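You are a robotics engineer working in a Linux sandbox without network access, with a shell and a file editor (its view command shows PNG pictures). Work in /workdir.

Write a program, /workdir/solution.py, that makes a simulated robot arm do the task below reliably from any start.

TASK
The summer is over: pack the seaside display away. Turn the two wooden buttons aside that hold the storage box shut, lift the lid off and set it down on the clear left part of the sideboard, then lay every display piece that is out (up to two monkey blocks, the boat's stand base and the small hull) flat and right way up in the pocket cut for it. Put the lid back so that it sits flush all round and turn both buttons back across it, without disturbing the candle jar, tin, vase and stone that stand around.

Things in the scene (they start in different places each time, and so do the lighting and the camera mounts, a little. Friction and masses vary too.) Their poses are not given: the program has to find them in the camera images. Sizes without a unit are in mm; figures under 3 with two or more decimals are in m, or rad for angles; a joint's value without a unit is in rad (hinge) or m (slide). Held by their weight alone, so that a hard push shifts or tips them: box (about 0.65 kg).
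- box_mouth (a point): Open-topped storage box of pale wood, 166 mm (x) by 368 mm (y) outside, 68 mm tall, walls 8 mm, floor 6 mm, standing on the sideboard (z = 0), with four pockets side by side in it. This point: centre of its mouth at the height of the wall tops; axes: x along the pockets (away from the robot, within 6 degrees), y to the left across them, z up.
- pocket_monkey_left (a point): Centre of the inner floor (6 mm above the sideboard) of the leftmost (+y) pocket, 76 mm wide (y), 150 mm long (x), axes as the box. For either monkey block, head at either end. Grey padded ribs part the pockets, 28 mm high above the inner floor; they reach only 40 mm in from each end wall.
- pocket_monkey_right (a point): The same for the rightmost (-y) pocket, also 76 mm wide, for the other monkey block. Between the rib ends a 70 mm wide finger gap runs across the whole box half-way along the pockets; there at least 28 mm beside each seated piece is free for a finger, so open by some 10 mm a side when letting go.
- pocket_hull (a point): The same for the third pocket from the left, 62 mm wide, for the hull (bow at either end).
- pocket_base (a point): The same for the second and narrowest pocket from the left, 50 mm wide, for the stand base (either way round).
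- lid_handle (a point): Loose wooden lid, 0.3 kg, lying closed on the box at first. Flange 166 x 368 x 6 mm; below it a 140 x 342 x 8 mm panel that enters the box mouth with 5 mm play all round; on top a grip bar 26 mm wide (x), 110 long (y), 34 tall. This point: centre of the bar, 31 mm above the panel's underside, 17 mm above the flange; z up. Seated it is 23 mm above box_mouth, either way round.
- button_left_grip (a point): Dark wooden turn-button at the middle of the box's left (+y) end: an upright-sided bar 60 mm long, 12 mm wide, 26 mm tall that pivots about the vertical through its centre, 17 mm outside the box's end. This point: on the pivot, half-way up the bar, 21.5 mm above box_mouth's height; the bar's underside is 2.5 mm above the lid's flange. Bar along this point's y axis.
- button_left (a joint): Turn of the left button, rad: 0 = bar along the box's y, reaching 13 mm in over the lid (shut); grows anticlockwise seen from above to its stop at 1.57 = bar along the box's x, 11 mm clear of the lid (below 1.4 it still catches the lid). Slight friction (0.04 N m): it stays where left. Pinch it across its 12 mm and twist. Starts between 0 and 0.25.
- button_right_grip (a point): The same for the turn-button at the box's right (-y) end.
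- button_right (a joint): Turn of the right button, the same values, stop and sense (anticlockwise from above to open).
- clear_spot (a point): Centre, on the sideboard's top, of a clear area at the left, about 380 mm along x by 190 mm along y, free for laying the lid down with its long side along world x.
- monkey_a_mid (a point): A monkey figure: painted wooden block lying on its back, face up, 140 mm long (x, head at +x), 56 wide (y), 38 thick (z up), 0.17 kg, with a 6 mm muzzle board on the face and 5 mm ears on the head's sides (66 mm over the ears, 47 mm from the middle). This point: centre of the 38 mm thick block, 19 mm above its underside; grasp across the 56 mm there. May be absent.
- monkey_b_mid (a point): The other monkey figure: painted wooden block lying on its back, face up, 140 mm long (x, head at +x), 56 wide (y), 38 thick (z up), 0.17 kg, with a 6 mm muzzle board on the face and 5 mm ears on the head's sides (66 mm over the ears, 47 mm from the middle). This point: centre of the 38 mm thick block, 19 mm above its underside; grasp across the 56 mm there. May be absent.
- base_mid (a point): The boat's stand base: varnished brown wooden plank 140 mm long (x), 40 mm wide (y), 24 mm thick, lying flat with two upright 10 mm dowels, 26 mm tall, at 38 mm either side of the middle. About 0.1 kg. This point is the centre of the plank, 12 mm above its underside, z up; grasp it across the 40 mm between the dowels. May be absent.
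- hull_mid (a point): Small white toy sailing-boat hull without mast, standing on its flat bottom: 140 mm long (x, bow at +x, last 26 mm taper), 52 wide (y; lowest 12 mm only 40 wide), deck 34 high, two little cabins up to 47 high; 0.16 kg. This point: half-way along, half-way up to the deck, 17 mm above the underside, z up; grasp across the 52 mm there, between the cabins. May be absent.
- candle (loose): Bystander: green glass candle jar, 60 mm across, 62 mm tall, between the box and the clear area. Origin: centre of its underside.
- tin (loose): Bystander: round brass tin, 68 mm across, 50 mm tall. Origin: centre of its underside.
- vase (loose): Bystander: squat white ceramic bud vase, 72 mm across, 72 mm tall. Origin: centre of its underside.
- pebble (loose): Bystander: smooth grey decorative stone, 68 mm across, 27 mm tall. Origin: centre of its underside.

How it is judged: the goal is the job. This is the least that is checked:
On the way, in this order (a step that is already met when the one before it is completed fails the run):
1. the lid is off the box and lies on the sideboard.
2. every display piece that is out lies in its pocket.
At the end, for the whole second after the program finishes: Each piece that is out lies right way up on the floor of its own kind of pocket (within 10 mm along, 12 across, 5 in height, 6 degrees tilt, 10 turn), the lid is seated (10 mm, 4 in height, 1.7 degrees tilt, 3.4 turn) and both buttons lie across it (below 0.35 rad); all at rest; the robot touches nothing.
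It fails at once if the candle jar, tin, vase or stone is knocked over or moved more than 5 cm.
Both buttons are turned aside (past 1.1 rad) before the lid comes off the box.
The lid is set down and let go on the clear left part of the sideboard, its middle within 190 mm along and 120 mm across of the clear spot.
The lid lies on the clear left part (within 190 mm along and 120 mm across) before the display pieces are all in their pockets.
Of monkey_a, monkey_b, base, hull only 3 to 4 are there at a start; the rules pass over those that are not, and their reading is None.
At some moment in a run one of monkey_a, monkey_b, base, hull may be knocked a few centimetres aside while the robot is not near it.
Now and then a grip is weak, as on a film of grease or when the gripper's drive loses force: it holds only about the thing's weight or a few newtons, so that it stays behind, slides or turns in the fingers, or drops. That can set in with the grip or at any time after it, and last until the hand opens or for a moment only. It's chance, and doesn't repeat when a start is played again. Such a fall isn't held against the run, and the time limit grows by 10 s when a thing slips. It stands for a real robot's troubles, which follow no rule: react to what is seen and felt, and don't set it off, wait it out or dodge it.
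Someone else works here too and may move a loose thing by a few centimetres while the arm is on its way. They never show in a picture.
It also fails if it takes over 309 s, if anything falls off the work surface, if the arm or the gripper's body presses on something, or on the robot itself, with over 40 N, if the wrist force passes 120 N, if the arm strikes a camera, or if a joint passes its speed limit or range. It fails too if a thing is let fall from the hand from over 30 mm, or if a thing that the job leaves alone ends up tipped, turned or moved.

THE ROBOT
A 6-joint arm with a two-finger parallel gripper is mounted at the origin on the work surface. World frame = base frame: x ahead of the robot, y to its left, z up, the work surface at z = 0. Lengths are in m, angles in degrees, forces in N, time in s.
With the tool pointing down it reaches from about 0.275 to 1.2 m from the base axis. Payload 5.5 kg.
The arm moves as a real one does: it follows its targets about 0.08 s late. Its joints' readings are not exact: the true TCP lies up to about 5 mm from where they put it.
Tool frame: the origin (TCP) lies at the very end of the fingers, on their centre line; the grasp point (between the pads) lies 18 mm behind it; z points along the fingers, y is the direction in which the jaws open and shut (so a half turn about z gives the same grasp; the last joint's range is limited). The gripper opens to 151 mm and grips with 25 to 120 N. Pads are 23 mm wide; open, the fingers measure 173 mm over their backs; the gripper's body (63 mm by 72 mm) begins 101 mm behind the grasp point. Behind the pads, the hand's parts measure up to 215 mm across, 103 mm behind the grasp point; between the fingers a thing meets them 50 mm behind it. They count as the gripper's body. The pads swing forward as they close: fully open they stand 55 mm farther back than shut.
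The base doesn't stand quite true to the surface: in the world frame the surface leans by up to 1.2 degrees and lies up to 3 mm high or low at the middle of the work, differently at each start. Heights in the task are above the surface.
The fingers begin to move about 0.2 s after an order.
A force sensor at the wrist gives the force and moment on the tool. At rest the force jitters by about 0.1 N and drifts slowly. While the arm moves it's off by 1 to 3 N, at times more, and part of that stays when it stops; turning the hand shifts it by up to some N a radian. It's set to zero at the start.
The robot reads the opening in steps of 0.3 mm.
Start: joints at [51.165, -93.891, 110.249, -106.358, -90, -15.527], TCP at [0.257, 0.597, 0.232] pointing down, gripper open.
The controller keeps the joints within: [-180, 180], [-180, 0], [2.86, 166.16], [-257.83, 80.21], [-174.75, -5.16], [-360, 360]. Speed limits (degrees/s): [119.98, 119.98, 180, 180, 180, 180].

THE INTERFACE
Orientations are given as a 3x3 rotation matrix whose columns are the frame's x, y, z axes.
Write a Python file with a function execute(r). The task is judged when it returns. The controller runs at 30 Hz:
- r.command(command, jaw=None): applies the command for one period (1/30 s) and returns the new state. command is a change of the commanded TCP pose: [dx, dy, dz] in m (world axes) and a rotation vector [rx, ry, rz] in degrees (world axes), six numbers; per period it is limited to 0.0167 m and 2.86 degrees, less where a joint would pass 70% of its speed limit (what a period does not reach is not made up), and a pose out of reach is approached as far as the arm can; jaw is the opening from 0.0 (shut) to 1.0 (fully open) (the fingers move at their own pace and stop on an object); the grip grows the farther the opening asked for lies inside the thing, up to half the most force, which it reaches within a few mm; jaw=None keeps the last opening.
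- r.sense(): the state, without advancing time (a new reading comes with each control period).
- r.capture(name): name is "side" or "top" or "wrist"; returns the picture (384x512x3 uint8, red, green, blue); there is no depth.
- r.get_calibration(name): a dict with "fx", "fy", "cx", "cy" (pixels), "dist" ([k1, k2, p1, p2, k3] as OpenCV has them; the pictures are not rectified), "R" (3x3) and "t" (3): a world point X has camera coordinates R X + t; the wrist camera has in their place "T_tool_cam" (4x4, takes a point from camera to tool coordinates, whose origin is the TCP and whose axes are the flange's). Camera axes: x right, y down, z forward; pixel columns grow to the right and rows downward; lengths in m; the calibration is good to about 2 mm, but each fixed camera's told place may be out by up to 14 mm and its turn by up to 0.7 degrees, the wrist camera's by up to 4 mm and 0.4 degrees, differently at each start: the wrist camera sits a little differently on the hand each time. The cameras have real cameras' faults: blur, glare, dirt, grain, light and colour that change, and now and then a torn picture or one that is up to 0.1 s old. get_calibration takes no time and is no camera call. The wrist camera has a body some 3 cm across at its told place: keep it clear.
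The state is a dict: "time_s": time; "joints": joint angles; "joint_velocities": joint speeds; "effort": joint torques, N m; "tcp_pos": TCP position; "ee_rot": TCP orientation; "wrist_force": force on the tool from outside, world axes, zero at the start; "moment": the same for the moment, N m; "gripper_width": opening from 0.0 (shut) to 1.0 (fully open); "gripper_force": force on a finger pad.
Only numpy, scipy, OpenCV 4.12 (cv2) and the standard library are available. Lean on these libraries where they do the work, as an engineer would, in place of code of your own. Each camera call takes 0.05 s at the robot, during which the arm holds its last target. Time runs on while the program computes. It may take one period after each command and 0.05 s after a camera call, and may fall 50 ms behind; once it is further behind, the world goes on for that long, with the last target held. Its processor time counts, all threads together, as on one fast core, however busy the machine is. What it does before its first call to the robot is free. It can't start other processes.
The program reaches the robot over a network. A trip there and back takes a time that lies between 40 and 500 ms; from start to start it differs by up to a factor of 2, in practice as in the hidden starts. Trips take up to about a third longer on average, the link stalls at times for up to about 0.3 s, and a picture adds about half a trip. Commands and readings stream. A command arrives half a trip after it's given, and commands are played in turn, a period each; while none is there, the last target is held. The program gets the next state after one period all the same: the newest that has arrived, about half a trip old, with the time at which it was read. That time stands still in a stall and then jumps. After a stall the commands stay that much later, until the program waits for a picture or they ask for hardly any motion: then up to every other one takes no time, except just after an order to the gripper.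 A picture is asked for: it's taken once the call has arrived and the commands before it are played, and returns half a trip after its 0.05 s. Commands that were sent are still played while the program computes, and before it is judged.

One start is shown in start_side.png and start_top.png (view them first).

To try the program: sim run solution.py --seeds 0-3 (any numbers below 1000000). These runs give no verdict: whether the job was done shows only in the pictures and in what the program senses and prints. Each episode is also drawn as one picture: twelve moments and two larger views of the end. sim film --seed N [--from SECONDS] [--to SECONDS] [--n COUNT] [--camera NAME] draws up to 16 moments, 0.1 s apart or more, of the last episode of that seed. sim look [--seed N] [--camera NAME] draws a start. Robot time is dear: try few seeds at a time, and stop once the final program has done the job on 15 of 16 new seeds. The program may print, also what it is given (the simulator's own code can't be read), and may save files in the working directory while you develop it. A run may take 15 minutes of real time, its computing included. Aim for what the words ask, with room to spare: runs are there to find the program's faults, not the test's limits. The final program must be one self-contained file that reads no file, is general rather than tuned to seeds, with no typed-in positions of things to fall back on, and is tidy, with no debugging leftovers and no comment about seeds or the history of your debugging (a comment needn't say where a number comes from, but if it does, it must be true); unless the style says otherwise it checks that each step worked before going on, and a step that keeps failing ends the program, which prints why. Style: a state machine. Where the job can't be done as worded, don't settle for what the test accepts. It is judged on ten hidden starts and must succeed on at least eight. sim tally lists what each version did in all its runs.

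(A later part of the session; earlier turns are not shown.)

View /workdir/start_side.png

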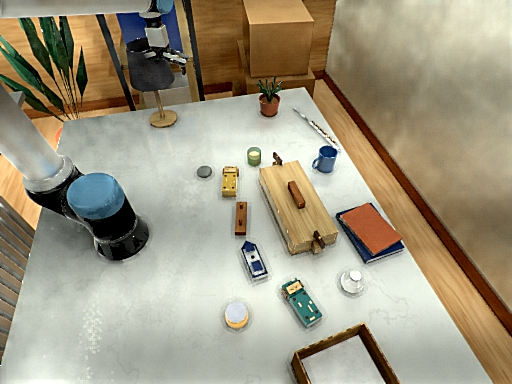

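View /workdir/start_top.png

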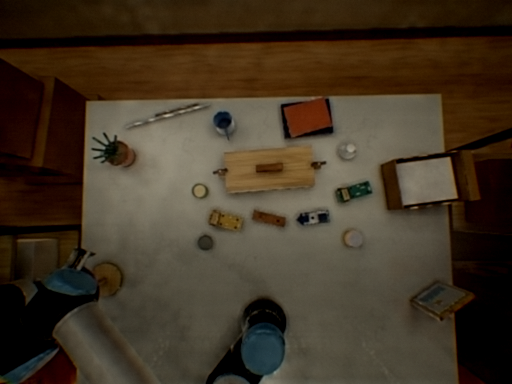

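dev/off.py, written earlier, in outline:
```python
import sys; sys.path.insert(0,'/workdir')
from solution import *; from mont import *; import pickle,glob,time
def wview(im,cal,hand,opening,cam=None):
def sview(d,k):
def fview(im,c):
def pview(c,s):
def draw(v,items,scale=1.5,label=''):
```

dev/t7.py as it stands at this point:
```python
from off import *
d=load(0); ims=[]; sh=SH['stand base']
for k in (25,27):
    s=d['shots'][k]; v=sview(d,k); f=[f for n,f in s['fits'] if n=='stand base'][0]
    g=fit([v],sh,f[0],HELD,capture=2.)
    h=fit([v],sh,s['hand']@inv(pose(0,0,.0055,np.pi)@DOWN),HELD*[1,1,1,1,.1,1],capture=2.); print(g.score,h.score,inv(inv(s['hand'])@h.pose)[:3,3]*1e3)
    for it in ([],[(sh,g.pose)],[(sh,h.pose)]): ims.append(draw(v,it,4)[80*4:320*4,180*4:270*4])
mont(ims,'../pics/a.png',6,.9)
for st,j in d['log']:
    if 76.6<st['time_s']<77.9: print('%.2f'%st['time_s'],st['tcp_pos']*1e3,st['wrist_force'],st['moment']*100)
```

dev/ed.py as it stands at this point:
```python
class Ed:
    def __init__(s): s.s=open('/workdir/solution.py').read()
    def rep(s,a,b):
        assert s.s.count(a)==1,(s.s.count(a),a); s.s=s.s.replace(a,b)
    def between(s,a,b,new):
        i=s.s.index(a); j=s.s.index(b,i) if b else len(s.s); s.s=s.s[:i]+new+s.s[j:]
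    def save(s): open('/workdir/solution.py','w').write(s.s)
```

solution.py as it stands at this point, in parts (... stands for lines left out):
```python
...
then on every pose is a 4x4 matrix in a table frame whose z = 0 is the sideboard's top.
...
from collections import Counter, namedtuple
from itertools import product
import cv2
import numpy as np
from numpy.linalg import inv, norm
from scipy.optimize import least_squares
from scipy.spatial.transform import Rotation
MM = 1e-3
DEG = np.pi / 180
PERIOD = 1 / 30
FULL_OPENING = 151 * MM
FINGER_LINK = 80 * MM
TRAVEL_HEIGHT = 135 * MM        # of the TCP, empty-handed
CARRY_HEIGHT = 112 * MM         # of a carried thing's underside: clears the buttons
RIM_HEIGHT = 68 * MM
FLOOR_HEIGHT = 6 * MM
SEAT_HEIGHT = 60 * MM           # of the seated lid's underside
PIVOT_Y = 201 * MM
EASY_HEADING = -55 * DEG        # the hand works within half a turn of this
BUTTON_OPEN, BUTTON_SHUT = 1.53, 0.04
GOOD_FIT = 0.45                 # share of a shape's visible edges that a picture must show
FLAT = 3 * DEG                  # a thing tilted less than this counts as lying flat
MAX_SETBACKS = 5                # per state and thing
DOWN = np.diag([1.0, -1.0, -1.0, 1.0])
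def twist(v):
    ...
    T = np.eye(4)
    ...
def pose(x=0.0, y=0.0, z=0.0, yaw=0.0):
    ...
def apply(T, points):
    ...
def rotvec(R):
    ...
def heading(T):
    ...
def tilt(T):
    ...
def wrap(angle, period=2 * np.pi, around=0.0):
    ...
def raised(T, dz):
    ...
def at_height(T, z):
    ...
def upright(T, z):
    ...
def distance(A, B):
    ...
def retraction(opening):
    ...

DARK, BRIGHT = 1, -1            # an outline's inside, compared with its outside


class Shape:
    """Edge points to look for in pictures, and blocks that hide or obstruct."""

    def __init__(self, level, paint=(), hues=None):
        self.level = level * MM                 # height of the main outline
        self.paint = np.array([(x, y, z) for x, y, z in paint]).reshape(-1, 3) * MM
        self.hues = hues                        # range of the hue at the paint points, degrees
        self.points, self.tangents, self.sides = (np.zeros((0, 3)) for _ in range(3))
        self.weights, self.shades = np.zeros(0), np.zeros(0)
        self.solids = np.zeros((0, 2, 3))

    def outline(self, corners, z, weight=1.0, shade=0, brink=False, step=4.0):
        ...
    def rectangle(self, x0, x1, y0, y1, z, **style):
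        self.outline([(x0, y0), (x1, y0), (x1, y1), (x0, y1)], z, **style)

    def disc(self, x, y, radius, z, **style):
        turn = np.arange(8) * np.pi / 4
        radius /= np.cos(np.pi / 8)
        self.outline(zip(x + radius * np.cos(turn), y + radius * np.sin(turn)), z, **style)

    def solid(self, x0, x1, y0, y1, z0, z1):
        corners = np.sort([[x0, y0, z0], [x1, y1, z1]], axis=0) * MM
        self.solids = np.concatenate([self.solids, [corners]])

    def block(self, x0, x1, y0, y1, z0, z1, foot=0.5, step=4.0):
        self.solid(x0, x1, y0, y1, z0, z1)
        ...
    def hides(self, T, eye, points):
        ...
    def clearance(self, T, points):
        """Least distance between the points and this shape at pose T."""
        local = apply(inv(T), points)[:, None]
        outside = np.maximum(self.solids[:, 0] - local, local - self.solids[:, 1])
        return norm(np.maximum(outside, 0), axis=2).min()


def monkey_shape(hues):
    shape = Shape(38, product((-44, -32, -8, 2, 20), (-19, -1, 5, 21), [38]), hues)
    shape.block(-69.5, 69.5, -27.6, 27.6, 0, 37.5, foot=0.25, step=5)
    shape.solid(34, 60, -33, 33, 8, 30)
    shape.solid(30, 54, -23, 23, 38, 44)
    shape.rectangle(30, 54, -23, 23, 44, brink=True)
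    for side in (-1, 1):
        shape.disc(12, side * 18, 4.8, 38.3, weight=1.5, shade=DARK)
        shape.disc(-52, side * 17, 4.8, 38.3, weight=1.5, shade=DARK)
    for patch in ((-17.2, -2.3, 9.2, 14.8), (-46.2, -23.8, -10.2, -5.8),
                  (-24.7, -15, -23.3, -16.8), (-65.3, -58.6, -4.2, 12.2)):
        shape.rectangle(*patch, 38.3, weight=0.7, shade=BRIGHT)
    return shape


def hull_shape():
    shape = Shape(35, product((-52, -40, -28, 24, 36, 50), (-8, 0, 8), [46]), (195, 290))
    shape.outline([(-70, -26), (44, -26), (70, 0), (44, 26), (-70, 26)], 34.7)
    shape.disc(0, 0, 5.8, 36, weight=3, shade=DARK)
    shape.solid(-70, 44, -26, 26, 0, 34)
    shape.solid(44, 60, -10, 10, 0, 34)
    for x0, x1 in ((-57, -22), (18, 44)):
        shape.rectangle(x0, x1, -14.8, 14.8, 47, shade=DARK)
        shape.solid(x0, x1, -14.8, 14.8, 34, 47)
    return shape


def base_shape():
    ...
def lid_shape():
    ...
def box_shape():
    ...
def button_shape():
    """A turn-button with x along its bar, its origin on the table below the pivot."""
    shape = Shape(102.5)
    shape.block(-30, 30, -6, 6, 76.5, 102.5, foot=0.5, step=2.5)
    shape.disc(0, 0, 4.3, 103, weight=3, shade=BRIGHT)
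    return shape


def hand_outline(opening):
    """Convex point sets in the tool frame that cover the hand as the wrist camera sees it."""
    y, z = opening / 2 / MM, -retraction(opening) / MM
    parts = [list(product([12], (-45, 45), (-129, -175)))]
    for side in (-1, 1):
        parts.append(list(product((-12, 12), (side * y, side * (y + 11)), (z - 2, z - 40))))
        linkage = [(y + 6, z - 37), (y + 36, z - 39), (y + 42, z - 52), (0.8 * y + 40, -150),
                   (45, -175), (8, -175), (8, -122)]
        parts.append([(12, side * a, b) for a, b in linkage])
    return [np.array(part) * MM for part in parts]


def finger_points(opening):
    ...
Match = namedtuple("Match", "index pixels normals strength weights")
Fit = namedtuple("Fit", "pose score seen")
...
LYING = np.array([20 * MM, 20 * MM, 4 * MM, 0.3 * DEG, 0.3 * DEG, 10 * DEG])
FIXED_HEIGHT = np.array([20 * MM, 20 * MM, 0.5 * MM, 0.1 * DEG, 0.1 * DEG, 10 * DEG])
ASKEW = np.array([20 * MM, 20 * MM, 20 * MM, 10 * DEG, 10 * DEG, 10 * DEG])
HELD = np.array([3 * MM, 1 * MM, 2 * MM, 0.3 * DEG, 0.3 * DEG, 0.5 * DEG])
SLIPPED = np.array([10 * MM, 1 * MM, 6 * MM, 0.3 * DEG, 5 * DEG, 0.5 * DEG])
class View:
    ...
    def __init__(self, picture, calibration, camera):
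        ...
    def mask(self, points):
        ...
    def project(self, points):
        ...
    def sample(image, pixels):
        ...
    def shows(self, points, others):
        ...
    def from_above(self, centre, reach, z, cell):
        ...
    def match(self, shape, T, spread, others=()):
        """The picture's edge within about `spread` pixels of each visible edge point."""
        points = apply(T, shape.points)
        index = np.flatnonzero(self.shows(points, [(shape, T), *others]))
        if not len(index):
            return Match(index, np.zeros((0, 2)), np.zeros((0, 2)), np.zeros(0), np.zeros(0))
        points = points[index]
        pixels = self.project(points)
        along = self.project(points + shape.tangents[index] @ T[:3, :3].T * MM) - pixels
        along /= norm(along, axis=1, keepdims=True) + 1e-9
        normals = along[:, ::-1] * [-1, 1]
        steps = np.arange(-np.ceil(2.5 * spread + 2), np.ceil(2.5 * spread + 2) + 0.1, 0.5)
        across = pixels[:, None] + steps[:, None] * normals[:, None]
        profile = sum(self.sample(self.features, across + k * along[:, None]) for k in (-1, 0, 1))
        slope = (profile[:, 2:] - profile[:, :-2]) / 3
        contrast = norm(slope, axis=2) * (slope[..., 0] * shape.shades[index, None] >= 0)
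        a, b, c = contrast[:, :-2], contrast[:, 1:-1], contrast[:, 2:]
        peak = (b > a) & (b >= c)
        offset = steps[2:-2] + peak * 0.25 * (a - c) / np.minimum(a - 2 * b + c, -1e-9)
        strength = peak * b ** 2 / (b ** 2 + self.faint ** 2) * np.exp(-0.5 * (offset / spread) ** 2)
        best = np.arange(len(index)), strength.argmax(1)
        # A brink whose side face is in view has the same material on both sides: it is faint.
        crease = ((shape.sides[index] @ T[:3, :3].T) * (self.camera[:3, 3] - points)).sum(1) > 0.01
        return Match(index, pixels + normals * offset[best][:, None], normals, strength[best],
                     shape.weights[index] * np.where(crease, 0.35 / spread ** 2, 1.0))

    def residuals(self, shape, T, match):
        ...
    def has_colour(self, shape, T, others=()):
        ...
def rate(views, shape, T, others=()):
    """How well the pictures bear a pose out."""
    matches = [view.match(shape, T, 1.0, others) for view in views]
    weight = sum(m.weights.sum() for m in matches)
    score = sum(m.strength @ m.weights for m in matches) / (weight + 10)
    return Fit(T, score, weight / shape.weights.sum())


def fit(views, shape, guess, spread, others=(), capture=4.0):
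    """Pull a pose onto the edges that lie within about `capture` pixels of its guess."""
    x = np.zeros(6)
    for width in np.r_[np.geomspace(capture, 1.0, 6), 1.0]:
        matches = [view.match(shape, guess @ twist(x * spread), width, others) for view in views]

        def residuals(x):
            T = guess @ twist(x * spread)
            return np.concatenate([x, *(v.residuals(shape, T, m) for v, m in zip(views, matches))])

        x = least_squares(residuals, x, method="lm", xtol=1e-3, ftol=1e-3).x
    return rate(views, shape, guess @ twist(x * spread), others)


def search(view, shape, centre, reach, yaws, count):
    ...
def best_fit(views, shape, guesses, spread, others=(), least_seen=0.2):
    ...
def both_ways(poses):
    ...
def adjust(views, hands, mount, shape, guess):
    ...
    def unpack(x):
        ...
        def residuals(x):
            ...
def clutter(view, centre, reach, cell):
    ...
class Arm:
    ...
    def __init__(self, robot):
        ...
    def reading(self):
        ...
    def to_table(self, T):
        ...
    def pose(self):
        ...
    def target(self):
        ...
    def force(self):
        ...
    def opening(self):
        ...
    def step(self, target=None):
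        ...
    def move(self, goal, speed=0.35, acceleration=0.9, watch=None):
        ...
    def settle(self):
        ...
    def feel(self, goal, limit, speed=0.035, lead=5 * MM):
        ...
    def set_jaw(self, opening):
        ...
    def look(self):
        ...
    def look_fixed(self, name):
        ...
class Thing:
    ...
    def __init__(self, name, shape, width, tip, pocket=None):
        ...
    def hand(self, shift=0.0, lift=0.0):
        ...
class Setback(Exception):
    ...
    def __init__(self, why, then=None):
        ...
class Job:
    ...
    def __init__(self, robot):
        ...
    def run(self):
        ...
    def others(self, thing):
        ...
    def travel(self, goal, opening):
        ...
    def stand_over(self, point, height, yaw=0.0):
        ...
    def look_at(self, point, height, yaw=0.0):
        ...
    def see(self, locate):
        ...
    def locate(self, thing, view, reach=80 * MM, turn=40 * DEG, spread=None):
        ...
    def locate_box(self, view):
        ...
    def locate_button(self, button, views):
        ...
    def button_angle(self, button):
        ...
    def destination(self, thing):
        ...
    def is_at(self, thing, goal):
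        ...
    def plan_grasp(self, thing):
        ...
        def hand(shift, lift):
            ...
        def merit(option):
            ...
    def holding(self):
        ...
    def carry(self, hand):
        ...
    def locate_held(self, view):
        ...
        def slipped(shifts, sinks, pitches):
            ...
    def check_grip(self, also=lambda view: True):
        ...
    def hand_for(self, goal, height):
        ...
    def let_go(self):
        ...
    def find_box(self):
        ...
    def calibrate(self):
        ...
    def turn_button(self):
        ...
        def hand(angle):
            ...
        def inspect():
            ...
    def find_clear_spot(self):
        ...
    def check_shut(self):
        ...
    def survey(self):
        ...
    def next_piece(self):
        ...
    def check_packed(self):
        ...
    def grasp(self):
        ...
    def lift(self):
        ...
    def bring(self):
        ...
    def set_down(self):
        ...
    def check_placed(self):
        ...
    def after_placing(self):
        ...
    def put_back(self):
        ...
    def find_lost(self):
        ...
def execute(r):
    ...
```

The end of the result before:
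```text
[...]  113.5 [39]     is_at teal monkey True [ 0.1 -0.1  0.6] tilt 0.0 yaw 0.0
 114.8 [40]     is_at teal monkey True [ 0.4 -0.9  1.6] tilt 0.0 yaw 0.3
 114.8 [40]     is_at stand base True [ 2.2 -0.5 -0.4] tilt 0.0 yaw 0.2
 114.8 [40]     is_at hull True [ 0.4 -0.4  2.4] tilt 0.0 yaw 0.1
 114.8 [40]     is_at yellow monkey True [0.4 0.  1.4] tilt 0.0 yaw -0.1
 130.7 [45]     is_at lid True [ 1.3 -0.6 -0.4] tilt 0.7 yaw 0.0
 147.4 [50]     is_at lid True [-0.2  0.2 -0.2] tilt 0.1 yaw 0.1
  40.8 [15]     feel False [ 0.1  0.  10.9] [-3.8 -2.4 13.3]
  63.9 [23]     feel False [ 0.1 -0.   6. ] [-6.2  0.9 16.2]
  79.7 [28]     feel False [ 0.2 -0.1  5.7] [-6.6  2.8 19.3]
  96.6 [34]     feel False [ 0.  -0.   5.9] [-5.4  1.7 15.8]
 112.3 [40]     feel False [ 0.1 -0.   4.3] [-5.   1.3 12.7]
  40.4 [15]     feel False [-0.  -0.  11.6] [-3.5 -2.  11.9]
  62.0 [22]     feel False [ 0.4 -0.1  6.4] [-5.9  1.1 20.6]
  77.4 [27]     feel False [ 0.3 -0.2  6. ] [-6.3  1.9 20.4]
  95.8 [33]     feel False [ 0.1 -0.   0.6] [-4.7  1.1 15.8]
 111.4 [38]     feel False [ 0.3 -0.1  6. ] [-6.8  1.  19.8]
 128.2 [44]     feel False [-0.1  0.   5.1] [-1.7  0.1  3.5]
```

```bash
cd /workdir/dev; awk '$1>82 && $1<98' ../data/s3.txt; cat > t7.py <<'E'
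from off import *
ims=[]; sh=SH['stand base']
d=load(1); ims=[draw(sview(d,k),[],1.25) for k in (17,24,25)]; mont(ims,'../pics/b.png'); ims=[]
for sd,ks in ((1,(26,27,28)),(3,(31,32,33))):
  d=load(sd)
  for k in ks:
    s=d['shots'][k]; v=sview(d,k); fs=[f for n,f in s['fits'] if n=='stand base']
    ims.append(draw(v,[],3)[70*3:320*3,180*3:280*3])
    for f in fs[:2]: ims.append(draw(v,[(sh,f[0])] if f else [],3)[70*3:320*3,180*3:280*3])
mont(ims,'../pics/a.png',9,.72)
E
python3 t7.py
```

View /workdir/pics/a.png

View /workdir/pics/b.png

```text
  82.6 [30]     fit stand base 3 0.80 seen 0.73 [ 434.4 -221.5   -5.8] yaw -72.7 tilt 0.1
  86.2 [30]     feel True [-0.   0.   0.4] [-0.3  0.3 -0.7]
  86.8 [30] lift stand base
  87.6 [31]     fit stand base 1 0.71 seen 0.43 [ 434.2 -220.6   14.2] yaw -72.6 tilt 0.1
  87.6 [31]     fit stand base 4 0.72 seen 0.50 [ 434.5 -220.3   11.8] yaw -72.3 tilt 4.0
  87.6 [31]     grip [ 0.8 -0.1 -0. ] tilt 0.1 w 37.6 f 61
  87.6 [31] bring stand base
  90.3 [31] set_down stand base
  90.7 [32]     fit stand base 1 0.76 seen 0.43 [636.1  -2.3 112.4] yaw 0.9 tilt 0.1
  90.7 [32]     fit stand base 4 0.76 seen 0.43 [636.3  -2.4 113.2] yaw 0.9 tilt 0.7
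  90.7 [32]     fit box 3 0.82 seen 0.58 [637.5 -42.7   0.4] yaw 1.0 tilt 0.0
  90.7 [32]     grip [ 0.7 -0.1 -0.6] tilt 0.1 w 37.6 f 61
  91.9 [33]     fit stand base 1 0.73 seen 0.43 [636.6  -3.3  81.9] yaw 1.0 tilt 0.0
  91.9 [33]     fit stand base 4 0.74 seen 0.50 [638.7  -3.4  82.2] yaw 1.4 tilt 3.5
  91.9 [33]     fit box 3 0.83 seen 0.51 [637.6 -42.7   0.5] yaw 1.0 tilt 0.1
  91.9 [33]     grip [ 0.7 -0.  -0.6] tilt 0.2 w 37.6 f 61
  94.9 [33]     feel True [-0.2  0.   0.4] [-0.1 -0.2 -1.6]
  95.8 [33]     feel False [ 0.1 -0.   0.6] [-4.7  1.1 15.8]
  97.0 [33] check_placed stand base
  97.8 [34]     fit box 3 0.82 seen 0.60 [637.3 -42.7   0.2] yaw 1.0 tilt 0.0
  97.8 [34]     fit stand base 3 0.77 seen 0.65 [639.3  -3.8   7.5] yaw 1.1 tilt 0.1
  97.8 [34]     is_at stand base True [ 2.7 -0.6  1.3] tilt 0.1 yaw 0.1
  97.8 [34] next_piece stand base
  97.8 [34] grasp teal monkey
```

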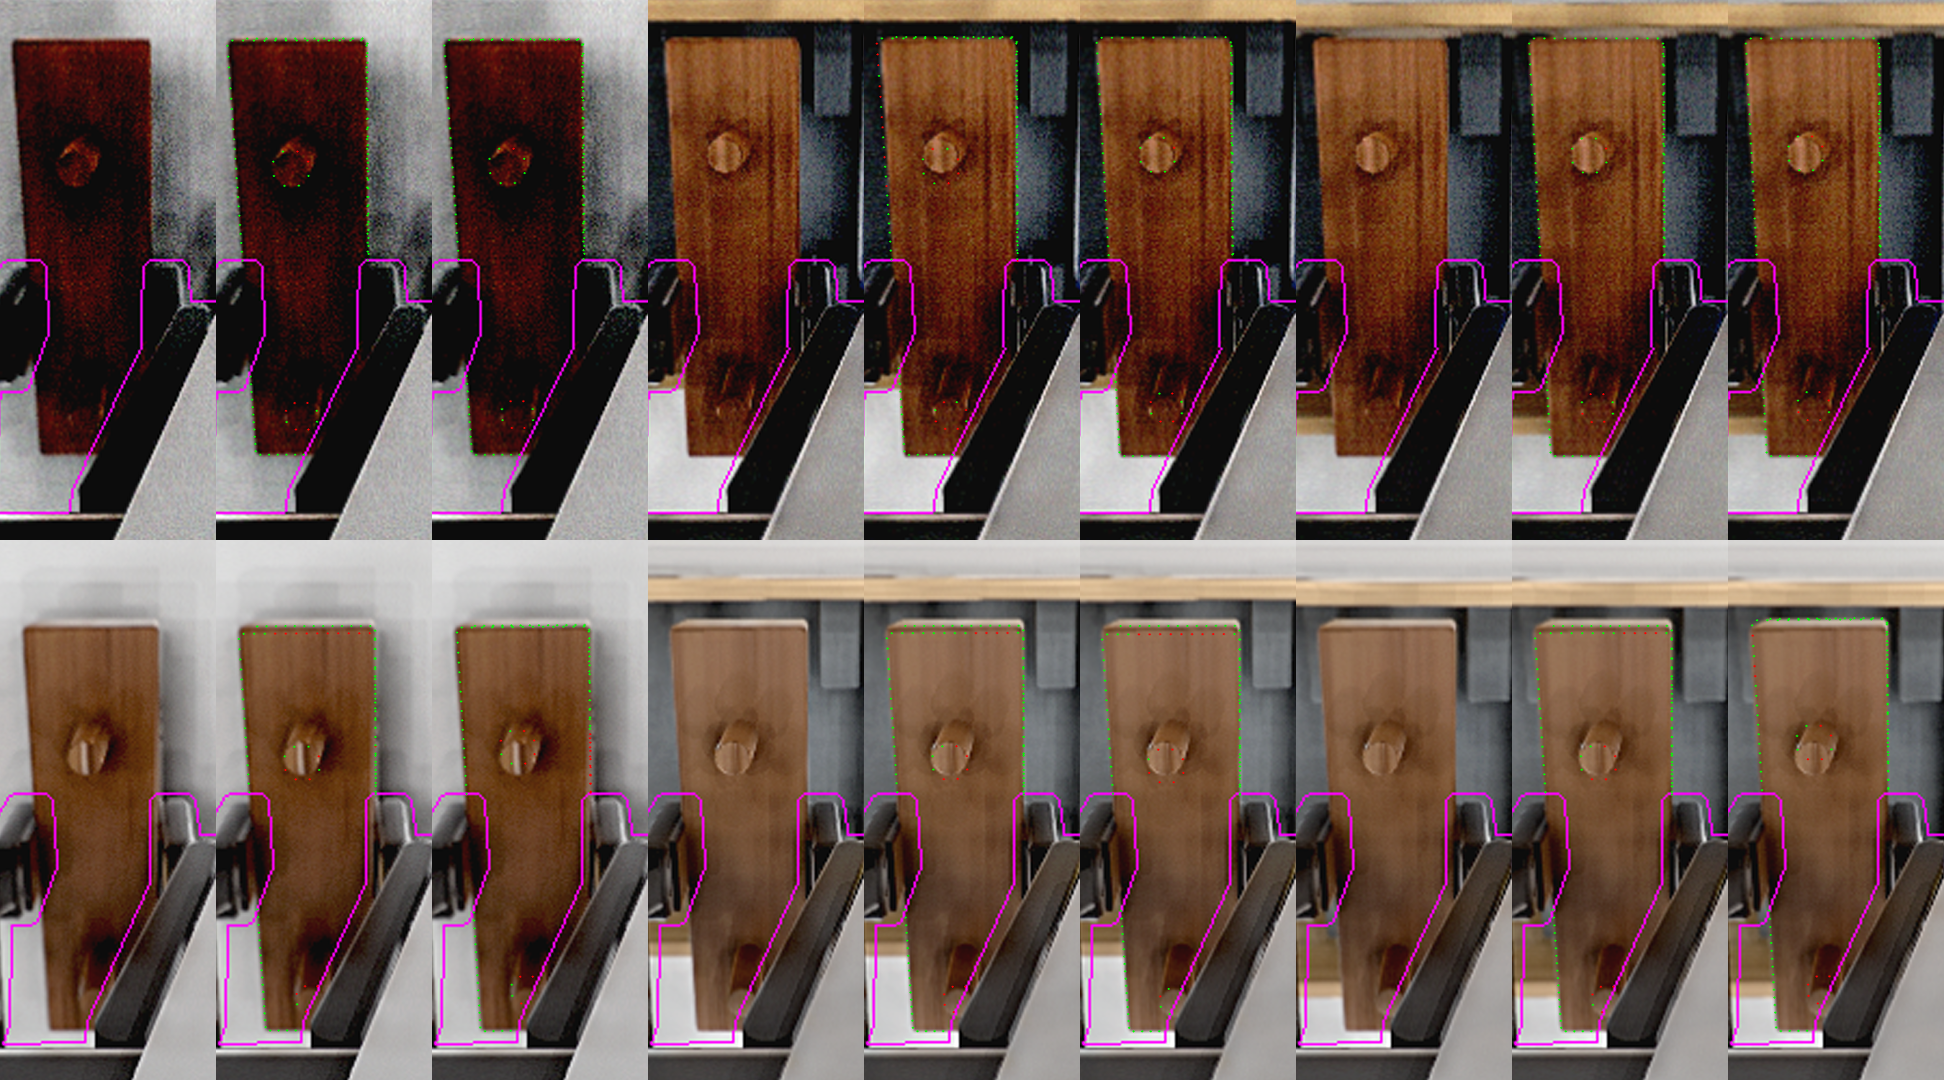

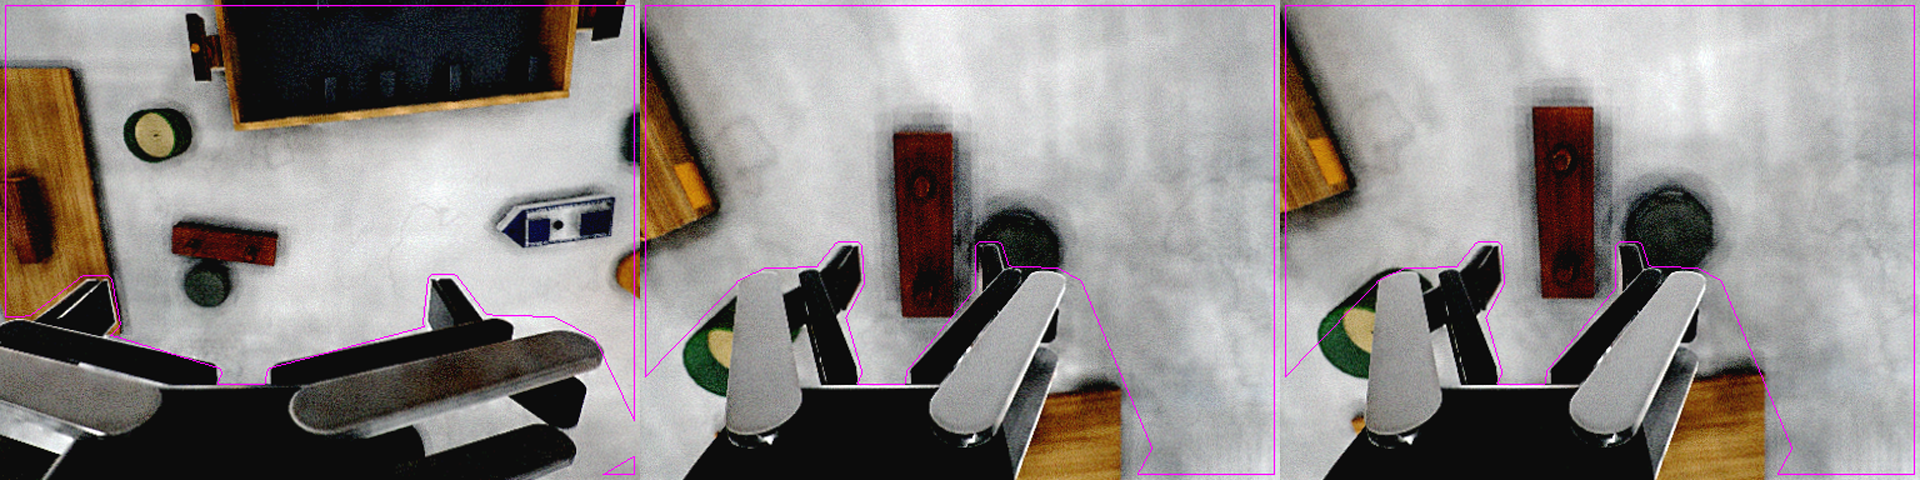

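```bash
cd /workdir/dev; cat > t8.py <<'E'
from off import *
ims=[]
def go(v,sh,T):
    cell=1.5*MM
    f,valid,xs,ys=v.from_above(T[:2,3],(.11,.11),.012,cell)
    sm=cv2.GaussianBlur(f,(0,0),.7)
    sl=norm([cv2.Sobel(sm,cv2.CV_32F,*o,scale=.125) for o in ((1,0),(0,1))],axis=(0,3))
    P=np.dstack([*np.meshgrid(xs,ys),np.full(valid.shape,.012)]).reshape(-1,3)
    hid=(sh.hides(T,v.camera[:3,3],P)|sh.hides(T,v.camera[:3,3],P-[0,0,.012])).reshape(valid.shape).astype(np.uint8)
    ok=(valid>0)&(cv2.dilate(hid,np.ones((7,7)))==0)
    im=np.dstack([np.clip(f[...,0]*200,0,255)]*3).astype(np.uint8)
    im[ok&(sl>.035)]=(0,0,255); im[ok&(sl>.05)]=(0,255,0); im[ok&(sl>.07)]=(255,0,0)
    ims.append(im)
for sd in range(5):
    d=load(sd)
    for k,s in enumerate(d['shots']):
        if s.get('grip') is None and len(s['fits'])==1 and s['fits'][0][1] and s['fits'][0][0][0] in 'tysh':
            go(sview(d,k),SH[s['fits'][0][0]],s['fits'][0][1][0])
for f in sorted(glob.glob('../data/p2_*')):
    c,s,l=pickle.load(open(f,'rb'))
    for k in (4,7):
      v=pview(c,s[k])
      for n in ('teal monkey','stand base','hull','yellow monkey'):
        g=best_fit([v],SH[n],both_ways(search(v,SH[n],(.45,0.05,0),(.07,.14),np.arange(0,180,5)*DEG,3)),LYING)
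        if g and g.score>.6: go(v,SH[n],g.pose)
mont(ims,'../pics/a.png',7,1.8)
E
python3 t8.py
```

View /workdir/pics/a.png

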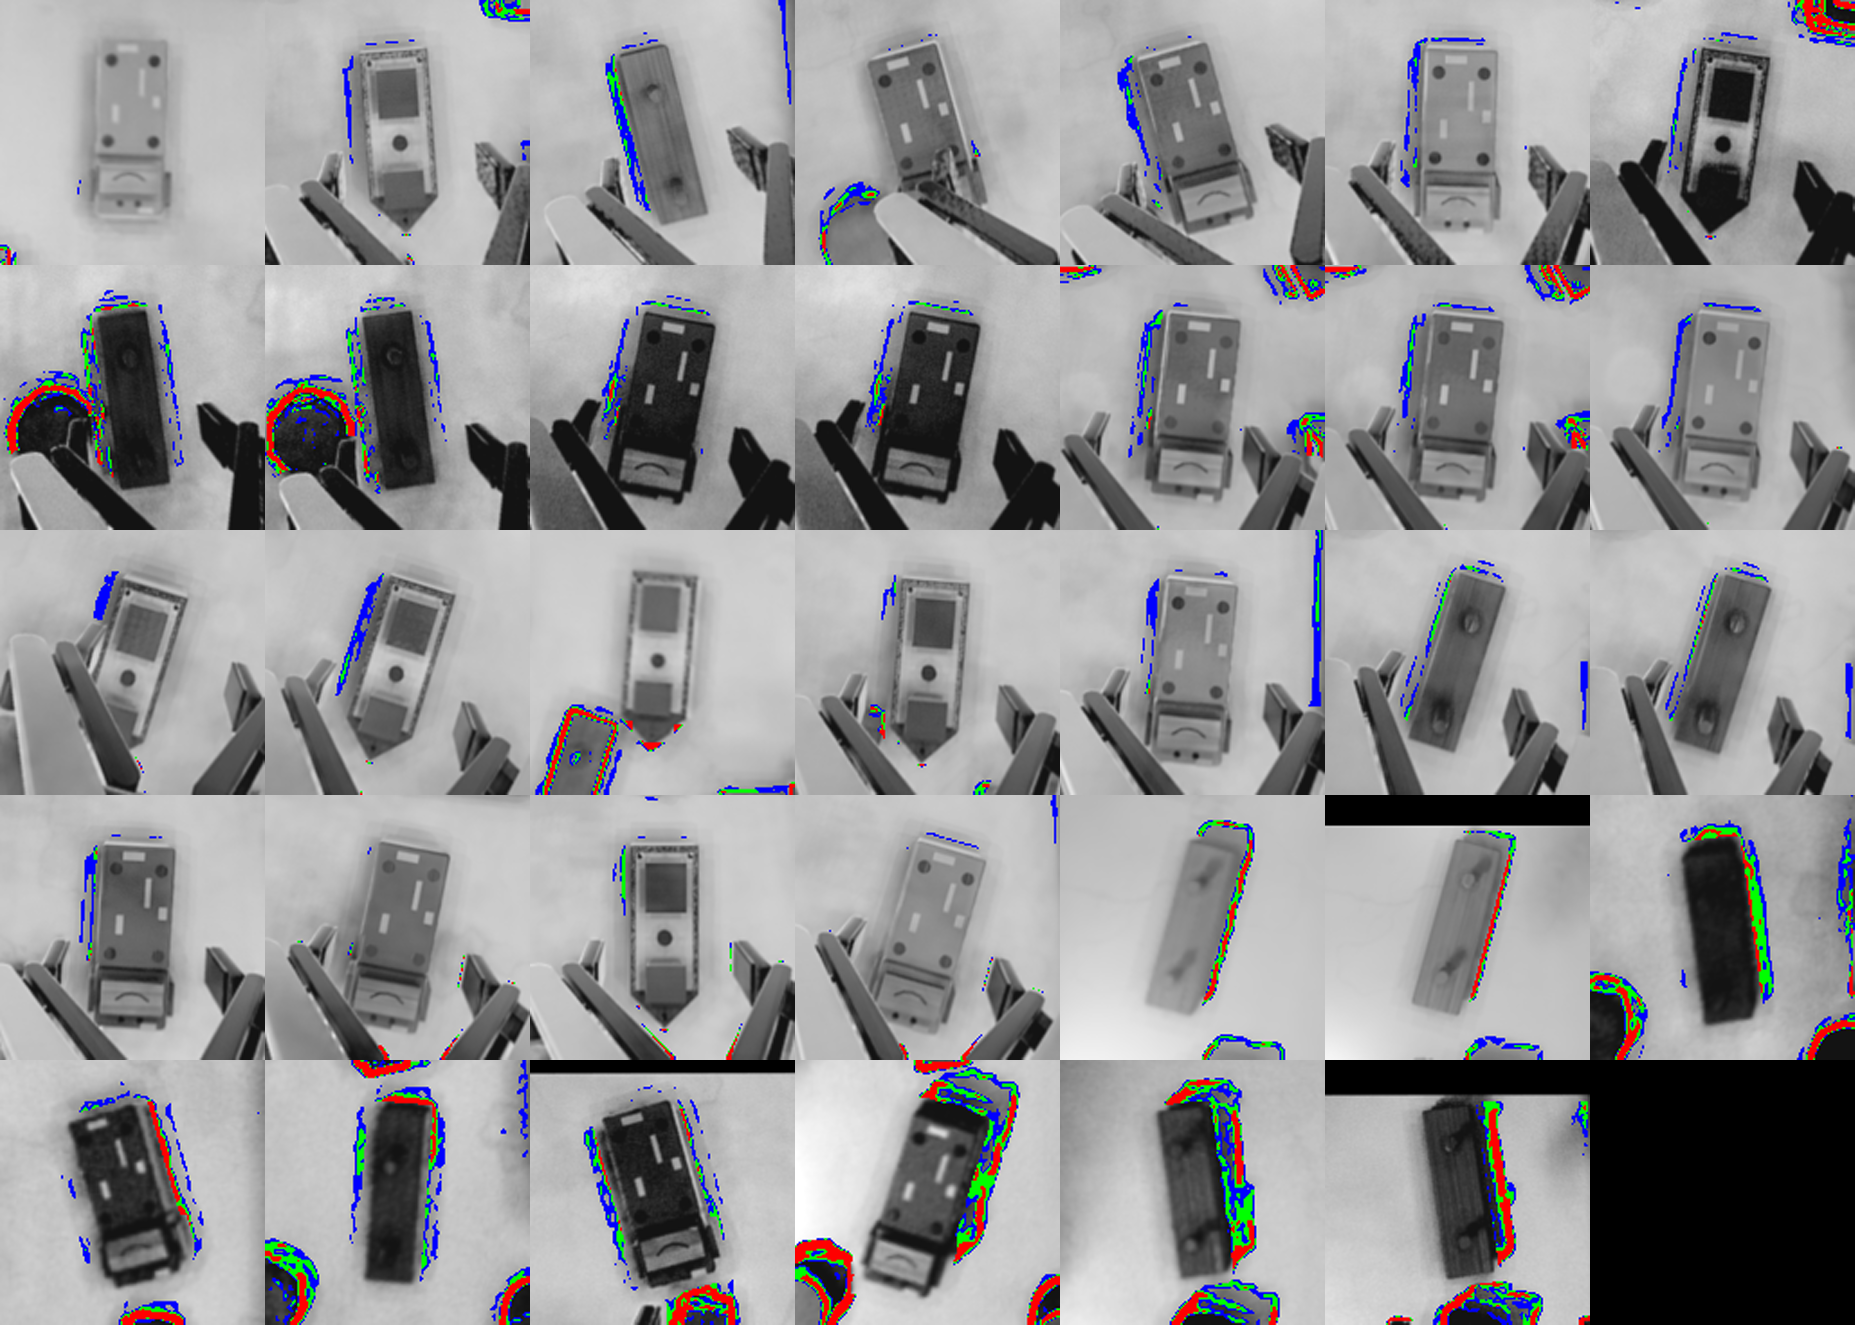

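```bash
cd /workdir/dev; cat > t9.py <<'E'
from off import *
def ring(r,z,shade):
    s=Shape(z); a=np.arange(48)*np.pi/24; s.outline(zip(r*np.cos(a),r*np.sin(a)),z,shade=shade); return s
for name,c,z,shade in (('stone',(.335,.24),14,1),('candle',(.55,.27),62,0),('tin',(.345,-.38),50,0),('vase',(.73,-.38),28,0)):
  print(name)
  for sd in range(5):
    d=load(sd)
    for k,s in enumerate(d['shots']):
      if s['name']!='wrist' or k<7 or s['grip'] is not None: continue
      v=sview(d,k)
      if v.shows(apply(pose(*c),ring(40,z,0).points),[]).mean()<.85: continue
      out=[]
      for r in (27,28,29,30,31,32,33,34,35,36):
        sh=ring(r,z,shade); fs=[fit([v],sh,T,FIXED_HEIGHT,capture=2.) for T in search(v,sh,(*c,0),(.04,.04),[0],2)]
        out.append(int(100*max(f.score for f in fs)))
      print(sd,k,out)
E
python3 t9.py
```

```text
stone
0 11 [21, 24, 25, 25, 32, 44, 56, 57, 46, 38]
0 17 [27, 28, 31, 34, 37, 42, 55, 63, 58, 44]
1 9 [33, 35, 39, 39, 41, 43, 41, 35, 34, 35]
1 12 [36, 35, 38, 40, 42, 43, 41, 37, 31, 35]
1 16 [28, 37, 35, 36, 41, 48, 56, 52, 53, 47]
1 17 [33, 33, 34, 36, 40, 46, 50, 52, 52, 44]
1 38 [30, 31, 34, 37, 43, 43, 38, 33, 33, 33]
1 44 [27, 28, 29, 31, 33, 34, 35, 31, 32, 33]
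2 11 [22, 23, 24, 25, 26, 28, 35, 46, 47, 44]
2 12 [26, 27, 28, 27, 28, 31, 30, 31, 30, 31]
2 16 [20, 23, 24, 27, 29, 33, 43, 51, 49, 45]
2 17 [24, 25, 26, 27, 33, 39, 50, 57, 55, 46]
2 37 [25, 32, 36, 31, 30, 35, 35, 32, 29, 31]
3 9 [27, 31, 36, 36, 37, 38, 37, 37, 34, 38]
3 11 [24, 25, 29, 34, 38, 50, 61, 57, 45, 41]
3 12 [29, 31, 32, 35, 38, 39, 41, 39, 32, 32]
3 17 [27, 28, 32, 35, 37, 43, 60, 66, 58, 46]
4 11 [23, 24, 25, 29, 34, 45, 63, 64, 46, 36]
4 17 [27, 28, 30, 34, 39, 48, 63, 68, 58, 40]
4 35 [27, 30, 38, 43, 38, 38, 40, 34, 38, 39]
candle
0 11 [67, 69, 66, 76, 60, 36, 36, 35, 34, 33]
0 16 [49, 66, 71, 52, 50, 41, 40, 40, 39, 36]
0 17 [52, 69, 69, 50, 51, 42, 43, 43, 39, 33]
0 41 [45, 59, 58, 49, 36, 30, 29, 24, 26, 23]
1 11 [69, 69, 71, 69, 70, 52, 45, 43, 39, 40]
1 16 [51, 60, 66, 60, 53, 44, 42, 38, 36, 33]
1 17 [47, 69, 70, 51, 50, 48, 38, 45, 38, 36]
2 11 [60, 69, 62, 74, 64, 37, 36, 32, 31, 31]
2 16 [44, 53, 66, 62, 48, 38, 38, 34, 31, 32]
2 17 [42, 59, 65, 52, 48, 40, 40, 38, 33, 29]
3 11 [68, 69, 63, 78, 62, 40, 36, 37, 36, 32]
3 16 [49, 62, 67, 50, 49, 41, 37, 34, 32, 29]
3 17 [53, 67, 69, 51, 49, 42, 43, 41, 38, 36]
4 11 [70, 69, 67, 76, 67, 42, 37, 33, 34, 34]
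4 16 [51, 58, 67, 63, 46, 40, 39, 34, 33, 30]
4 17 [45, 64, 71, 55, 49, 42, 42, 41, 36, 30]
tin
0 18 [32, 37, 43, 65, 77, 68, 48, 49, 46, 37]
1 18 [42, 46, 49, 60, 72, 68, 58, 55, 45, 40]
1 30 [42, 46, 41, 41, 60, 50, 41, 40, 27, 30]
1 32 [42, 47, 41, 41, 58, 49, 43, 39, 36, 34]
2 18 [35, 39, 47, 62, 74, 64, 43, 55, 50, 43]
2 30 [32, 37, 36, 37, 48, 47, 28, 30, 28, 27]
2 31 [31, 37, 38, 38, 55, 40, 30, 26, 25, 22]
3 18 [39, 43, 45, 58, 66, 58, 45, 57, 48, 35]
3 19 [36, 31, 36, 47, 64, 52, 39, 34, 28, 28]
4 18 [40, 43, 44, 55, 67, 61, 46, 56, 49, 35]
4 19 [35, 29, 31, 39, 60, 62, 44, 45, 34, 29]
vase
0 8 [27, 28, 28, 27, 29, 31, 37, 43, 52, 53]
0 39 [25, 25, 21, 26, 28, 29, 34, 38, 42, 43]
1 8 [29, 29, 27, 26, 22, 33, 36, 38, 43, 46]
1 45 [31, 28, 26, 26, 26, 32, 36, 39, 46, 48]
2 29 [19, 19, 17, 24, 26, 27, 31, 35, 39, 39]
3 8 [20, 20, 22, 26, 25, 34, 32, 38, 47, 29]
3 28 [24, 21, 23, 20, 29, 31, 32, 34, 36, 37]
3 48 [21, 21, 25, 27, 30, 38, 35, 38, 45, 51]
4 8 [23, 21, 22, 25, 29, 34, 30, 37, 43, 49]
4 44 [21, 20, 22, 25, 29, 35, 31, 38, 43, 50]
```

```bash
cd /workdir/dev; python3 - <<'E'
from ed import Ed
e=Ed()
e.rep('''    def __init__(self, level, paint=(), hues=None):
        self.level = level * MM                 # height of the main outline
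        self.paint = np.array([(x, y, z) for x, y, z in paint]).reshape(-1, 3) * MM
''','''    def __init__(self, level, paint=(), hues=None, tolerance=1.0):
        self.level = level * MM                 # height of the main outline
        self.tolerance = tolerance              # how closely it follows the real edges, pixels
        self.paint = np.array(list(paint)).reshape(-1, 3) * MM
''')
e.between('    def disc(','    def solid(','''    def disc(self, x, y, radius, z, corners=8, **style):
        turn = np.arange(corners) * 2 * np.pi / corners
        radius /= np.cos(np.pi / corners)
        self.outline(zip(x + radius * np.cos(turn), y + radius * np.sin(turn)), z, **style)

''')
e.rep('''        """Least distance between the points and this shape at pose T."""''','''        """Least distance between the points and this shape at pose T, negative inside it."""''')
e.rep("return norm(np.maximum(outside, 0), axis=2).min()","return (norm(np.maximum(outside, 0), axis=2) + np.minimum(outside.max(2), 0)).min()")
e.rep("view.match(shape, T, 1.0, others) for view in views]\n    weight","view.match(shape, T, shape.tolerance, others) for view in views]\n    weight")
e.rep("np.r_[np.geomspace(capture, 1.0, 6), 1.0]","np.r_[np.geomspace(capture, 1.0, 6), 1.0] * shape.tolerance")
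e.rep('''def hand_outline(''','''def round_shape(radius, level, height, shade):
    """A bystander whose outline is a circle at `level`."""
    shape = Shape(level, tolerance=2.0)
    shape.disc(0, 0, radius, level, corners=48, shade=shade)
    for angle in np.arange(10, 90, 14) * DEG:
        x, y = 36 * np.cos(angle), 36 * np.sin(angle)
        shape.solid(-x, x, -y, y, 0, height)
    return shape


def hand_outline(''')
e.rep('''        index = np.flatnonzero(self.shows(points, [(shape, T), *others]))''','''        index = np.flatnonzero(self.shows(points, [(shape, T), *others]))''')
e.save()
s=e.s.replace('''    for angle in np.arange(10, 90, 14) * DEG:
        x, y = 36 * np.cos(angle), 36 * np.sin(angle)
        shape.solid(-x, x, -y, y, 0, height)
    return shape
''','''    return shape
''').replace("def round_shape(radius, level, height, shade):","def round_shape(radius, level, shade):")
e.s=s; e.save()
E
cat > t9.py <<'E'
from off import *
RS=[round_shape(34,14,1),round_shape(30.5,56,0)]
def go(v,c,others,tag):
    out=[]
    for j,sh in enumerate(RS):
        for T in search(v,sh,(*c,0),(.14,.14),[0],5):
            if min(s.clearance(P,apply(T,np.array([[0,0,.01]]))) for s,P in others)<.024: continue
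            f=fit([v],sh,T,FIXED_HEIGHT,others,capture=1.5)
            if f.score>.42 and f.seen>.45: out.append('%d:%.2f/%.1f(%d,%d)'%(j,f.score,f.seen,*f.pose[:2,3]*1e3))
    print(tag,out)
for sd in range(5):
    d=load(sd)
    for k,s in enumerate(d['shots']):
        if s.get('grip') is None:
          P={n:T for n,T in s.get('poses',{}).items() if T is not None}; P.update({n:f[0] for n,f in s['fits'] if f})
          for n,f in s['fits']:
            if f and n[0] in 'tysh' and f[0][0,3]<.58: go(sview(d,k),f[0][:2,3],[(SH[m],T) for m,T in P.items()],(sd,k,n))
for fn in sorted(glob.glob('../data/p2_*')):
    c,s,l=pickle.load(open(fn,'rb'))
    for k in (3,4,7):
      v=pview(c,s[k]); o=[]
      for n in ('teal monkey','stand base','hull','yellow monkey'):
        g=best_fit([v],SH[n],both_ways(search(v,SH[n],(.45,0.05,0),(.07,.16),np.arange(0,180,5)*DEG,3)),LYING)
        if g and g.score>.55: o.append((SH[n],g.pose))
      for _,T in o: go(v,T[:2,3],o,(fn,k))
for sd,t in ((2,49.8),(3,1.8)):
    d=load(sd); print([st['tcp_pos']*1e3 for st,j in d['log'] if abs(st['time_s']-t)<.03][:1],[(round(s['state']['time_s'],1),n,f[0][:3,3]*1e3) for s in d['shots'] for n,f in s['fits'] if f and 'monkey' in n][:5])
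E
python3 t9.py
```

```text
(0, 17, 'teal monkey') ['0:0.44/1.0(547,272)', '0:0.57/1.0(543,287)', '0:0.67/1.0(319,248)', '0:0.44/1.0(547,272)', '0:0.67/1.0(319,248)', '1:0.68/1.0(547,273)', '1:0.66/1.0(552,255)', '1:0.66/1.0(343,233)', '1:0.66/1.0(552,255)', '1:0.66/1.0(552,255)']
(0, 17, 'stand base') []
(0, 17, 'hull') ['1:0.61/0.6(358,-336)']
(0, 18, 'yellow monkey') []
(0, 19, 'hull') []
(0, 24, 'stand base') []
(0, 29, 'teal monkey') ['0:0.45/0.5(320,249)']
(0, 30, 'teal monkey') []
(0, 35, 'yellow monkey') []
(1, 17, 'stand base') ['0:0.61/1.0(330,241)', '0:0.60/1.0(537,291)', '0:0.46/1.0(541,276)', '0:0.61/1.0(330,241)', '0:0.61/1.0(330,241)', '1:0.60/1.0(349,228)', '1:0.69/1.0(540,277)', '1:0.60/1.0(349,228)']
(1, 17, 'hull') []
(1, 18, 'teal monkey') []
(1, 19, 'hull') ['1:0.42/0.6(355,-365)']
(1, 24, 'stand base') ['0:0.57/0.6(328,237)', '0:0.46/0.6(326,235)', '1:0.59/0.7(334,222)']
(1, 25, 'stand base') ['0:0.55/0.7(320,239)', '0:0.58/0.7(321,243)', '1:0.57/0.7(327,225)', '1:0.54/0.6(328,231)']
(1, 30, 'teal monkey') ['1:0.50/0.9(678,-384)']
(1, 32, 'teal monkey') ['1:0.51/0.9(679,-385)', '1:0.42/1.0(669,-384)']
(2, 17, 'teal monkey') ['0:0.48/0.6(350,-367)', '1:0.60/0.6(370,-332)']
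(2, 17, 'yellow monkey') ['0:0.53/1.0(535,280)', '0:0.62/1.0(325,238)', '0:0.62/1.0(325,238)', '1:0.66/1.0(539,266)', '1:0.62/1.0(545,248)', '1:0.61/1.0(348,225)', '1:0.61/1.0(348,225)']
(2, 18, 'hull') []
(2, 19, 'teal monkey') ['1:0.46/0.6(349,-369)', '1:0.46/0.6(356,-367)']
(2, 20, 'teal monkey') ['1:0.70/0.6(348,-372)', '1:0.42/0.7(359,-367)']
(2, 25, 'yellow monkey') []
(2, 30, 'hull') []
(2, 31, 'hull') []
(3, 17, 'teal monkey') ['0:0.56/1.0(535,290)', '0:0.69/1.0(319,246)', '1:0.68/1.0(538,274)', '1:0.62/1.0(542,254)', '1:0.68/1.0(341,231)', '1:0.68/1.0(341,230)', '1:0.62/1.0(541,255)']
(3, 17, 'stand base') ['0:0.50/0.8(348,-366)', '0:0.50/0.8(348,-365)', '0:0.43/0.9(512,-318)', '1:0.59/0.8(369,-332)', '1:0.63/0.5(350,-367)', '1:0.50/0.9(517,-286)', '1:0.49/1.0(506,-287)']
(3, 17, 'yellow monkey') []
(3, 18, 'hull') ['1:0.50/1.0(367,-365)', '1:0.50/1.0(367,-365)']
(3, 19, 'hull') []
(3, 24, 'yellow monkey') []
(3, 29, 'stand base') []
(3, 30, 'stand base') []
(3, 35, 'teal monkey') []
(4, 17, 'hull') ['0:0.57/1.0(537,280)', '0:0.72/1.0(317,234)', '0:0.45/1.0(542,266)', '0:0.72/1.0(317,234)', '0:0.57/1.0(537,280)', '1:0.70/1.0(542,267)', '1:0.68/1.0(548,250)', '1:0.71/1.0(341,222)', '1:0.71/1.0(341,222)', '1:0.70/1.0(542,267)']
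(4, 17, 'yellow monkey') []
(4, 18, 'teal monkey') []
(4, 19, 'teal monkey') []
(4, 24, 'hull') []
(4, 29, 'yellow monkey') []
('../data/p2_1000.pkl', 3) ['0:0.50/0.6(417,-166)', '1:0.52/0.6(427,-131)', '1:0.52/0.6(427,-131)']
('../data/p2_1000.pkl', 3) ['0:0.70/1.0(541,272)', '0:0.70/1.0(541,272)', '0:0.47/1.0(326,238)', '0:0.70/1.0(541,272)', '0:0.70/1.0(541,272)', '1:0.77/1.0(541,273)', '1:0.77/1.0(541,273)', '1:0.77/1.0(541,273)', '1:0.77/1.0(541,273)', '1:0.44/1.0(345,239)']
('../data/p2_1000.pkl', 4) ['0:0.45/1.0(410,-158)', '1:0.50/1.0(420,-159)']
('../data/p2_1000.pkl', 4) ['0:0.47/0.9(539,274)', '0:0.47/0.7(328,232)', '1:0.52/0.9(541,244)', '1:0.48/0.7(347,205)', '1:0.52/0.9(541,244)']
('../data/p2_1000.pkl', 7) ['1:0.54/1.0(450,108)', '1:0.48/0.8(440,107)', '1:0.48/0.8(450,116)']
('../data/p2_2498.pkl', 3) ['0:0.74/1.0(328,243)', '0:0.70/1.0(541,274)', '0:0.70/1.0(541,275)', '0:0.70/1.0(541,274)', '0:0.70/1.0(541,274)', '1:0.78/1.0(541,275)', '1:0.72/1.0(343,245)', '1:0.78/1.0(541,275)', '1:0.68/1.0(541,277)', '1:0.78/1.0(541,275)']
('../data/p2_2498.pkl', 4) ['0:0.57/0.7(322,244)', '0:0.47/1.0(537,271)', '0:0.49/0.7(327,239)', '1:0.52/1.0(539,242)', '1:0.52/0.7(342,216)', '1:0.50/0.8(351,205)']
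('../data/p2_2926.pkl', 3) []
('../data/p2_2926.pkl', 3) ['0:0.74/1.0(321,243)', '0:0.70/1.0(551,259)', '0:0.70/1.0(551,259)', '0:0.70/1.0(551,259)', '0:0.70/1.0(551,259)', '1:0.78/1.0(551,261)', '1:0.76/1.0(338,246)', '1:0.63/1.0(546,265)', '1:0.78/1.0(551,261)', '1:0.78/1.0(551,261)']
('../data/p2_2926.pkl', 4) []
('../data/p2_2926.pkl', 4) ['0:0.48/1.0(547,257)', '0:0.64/0.6(316,241)', '0:0.48/1.0(547,258)', '0:0.63/0.6(316,241)', '1:0.55/1.0(549,229)', '1:0.62/0.6(336,214)', '1:0.53/1.0(548,241)', '1:0.67/0.5(548,268)']
('../data/p2_2926.pkl', 7) []
('../data/p2_2926.pkl', 7) []
('../data/p2_427.pkl', 3) ['0:0.70/1.0(556,254)', '0:0.62/1.0(334,237)', '0:0.58/1.0(342,232)', '0:0.69/1.0(557,253)', '0:0.70/1.0(556,254)', '1:0.77/1.0(555,255)', '1:0.61/1.0(348,241)', '1:0.60/1.0(357,235)', '1:0.63/1.0(559,253)', '1:0.77/1.0(555,255)']
('../data/p2_427.pkl', 3) []
('../data/p2_427.pkl', 4) ['0:0.44/0.7(551,287)', '0:0.46/1.0(555,254)', '0:0.48/0.8(340,226)', '1:0.67/0.7(553,252)', '1:0.68/0.6(553,264)', '1:0.52/1.0(555,225)', '1:0.55/0.8(358,198)']
('../data/p2_427.pkl', 4) []
('../data/p2_427.pkl', 7) []
('../data/p2_427.pkl', 7) []
[array([ 447. , -246.7,  188.9])] [(45.8, 'teal monkey', array([ 428.7, -229.7,   -0.8])), (45.8, 'yellow monkey', array([432.1, 150.9,  -1.6])), (51.2, 'teal monkey', array([ 445.5, -234.4,    0.2])), (53.2, 'teal monkey', array([ 445.3, -234.5,    0.4])), (56.3, 'teal monkey', array([ 445.1, -234.5,   20.4]))]
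[array([445.6, 277.4, 265.7])] [(45.2, 'teal monkey', array([416.1, 179.6,  -1.3])), (45.2, 'yellow monkey', array([435.8, -23.5,  -1.1])), (66.8, 'yellow monkey', array([435.8, -21.6,  -0.4])), (70.1, 'yellow monkey', array([435.3, -21.6,  20. ])), (70.1, 'yellow monkey', array([435.3, -21.3,  19.8]))]
```

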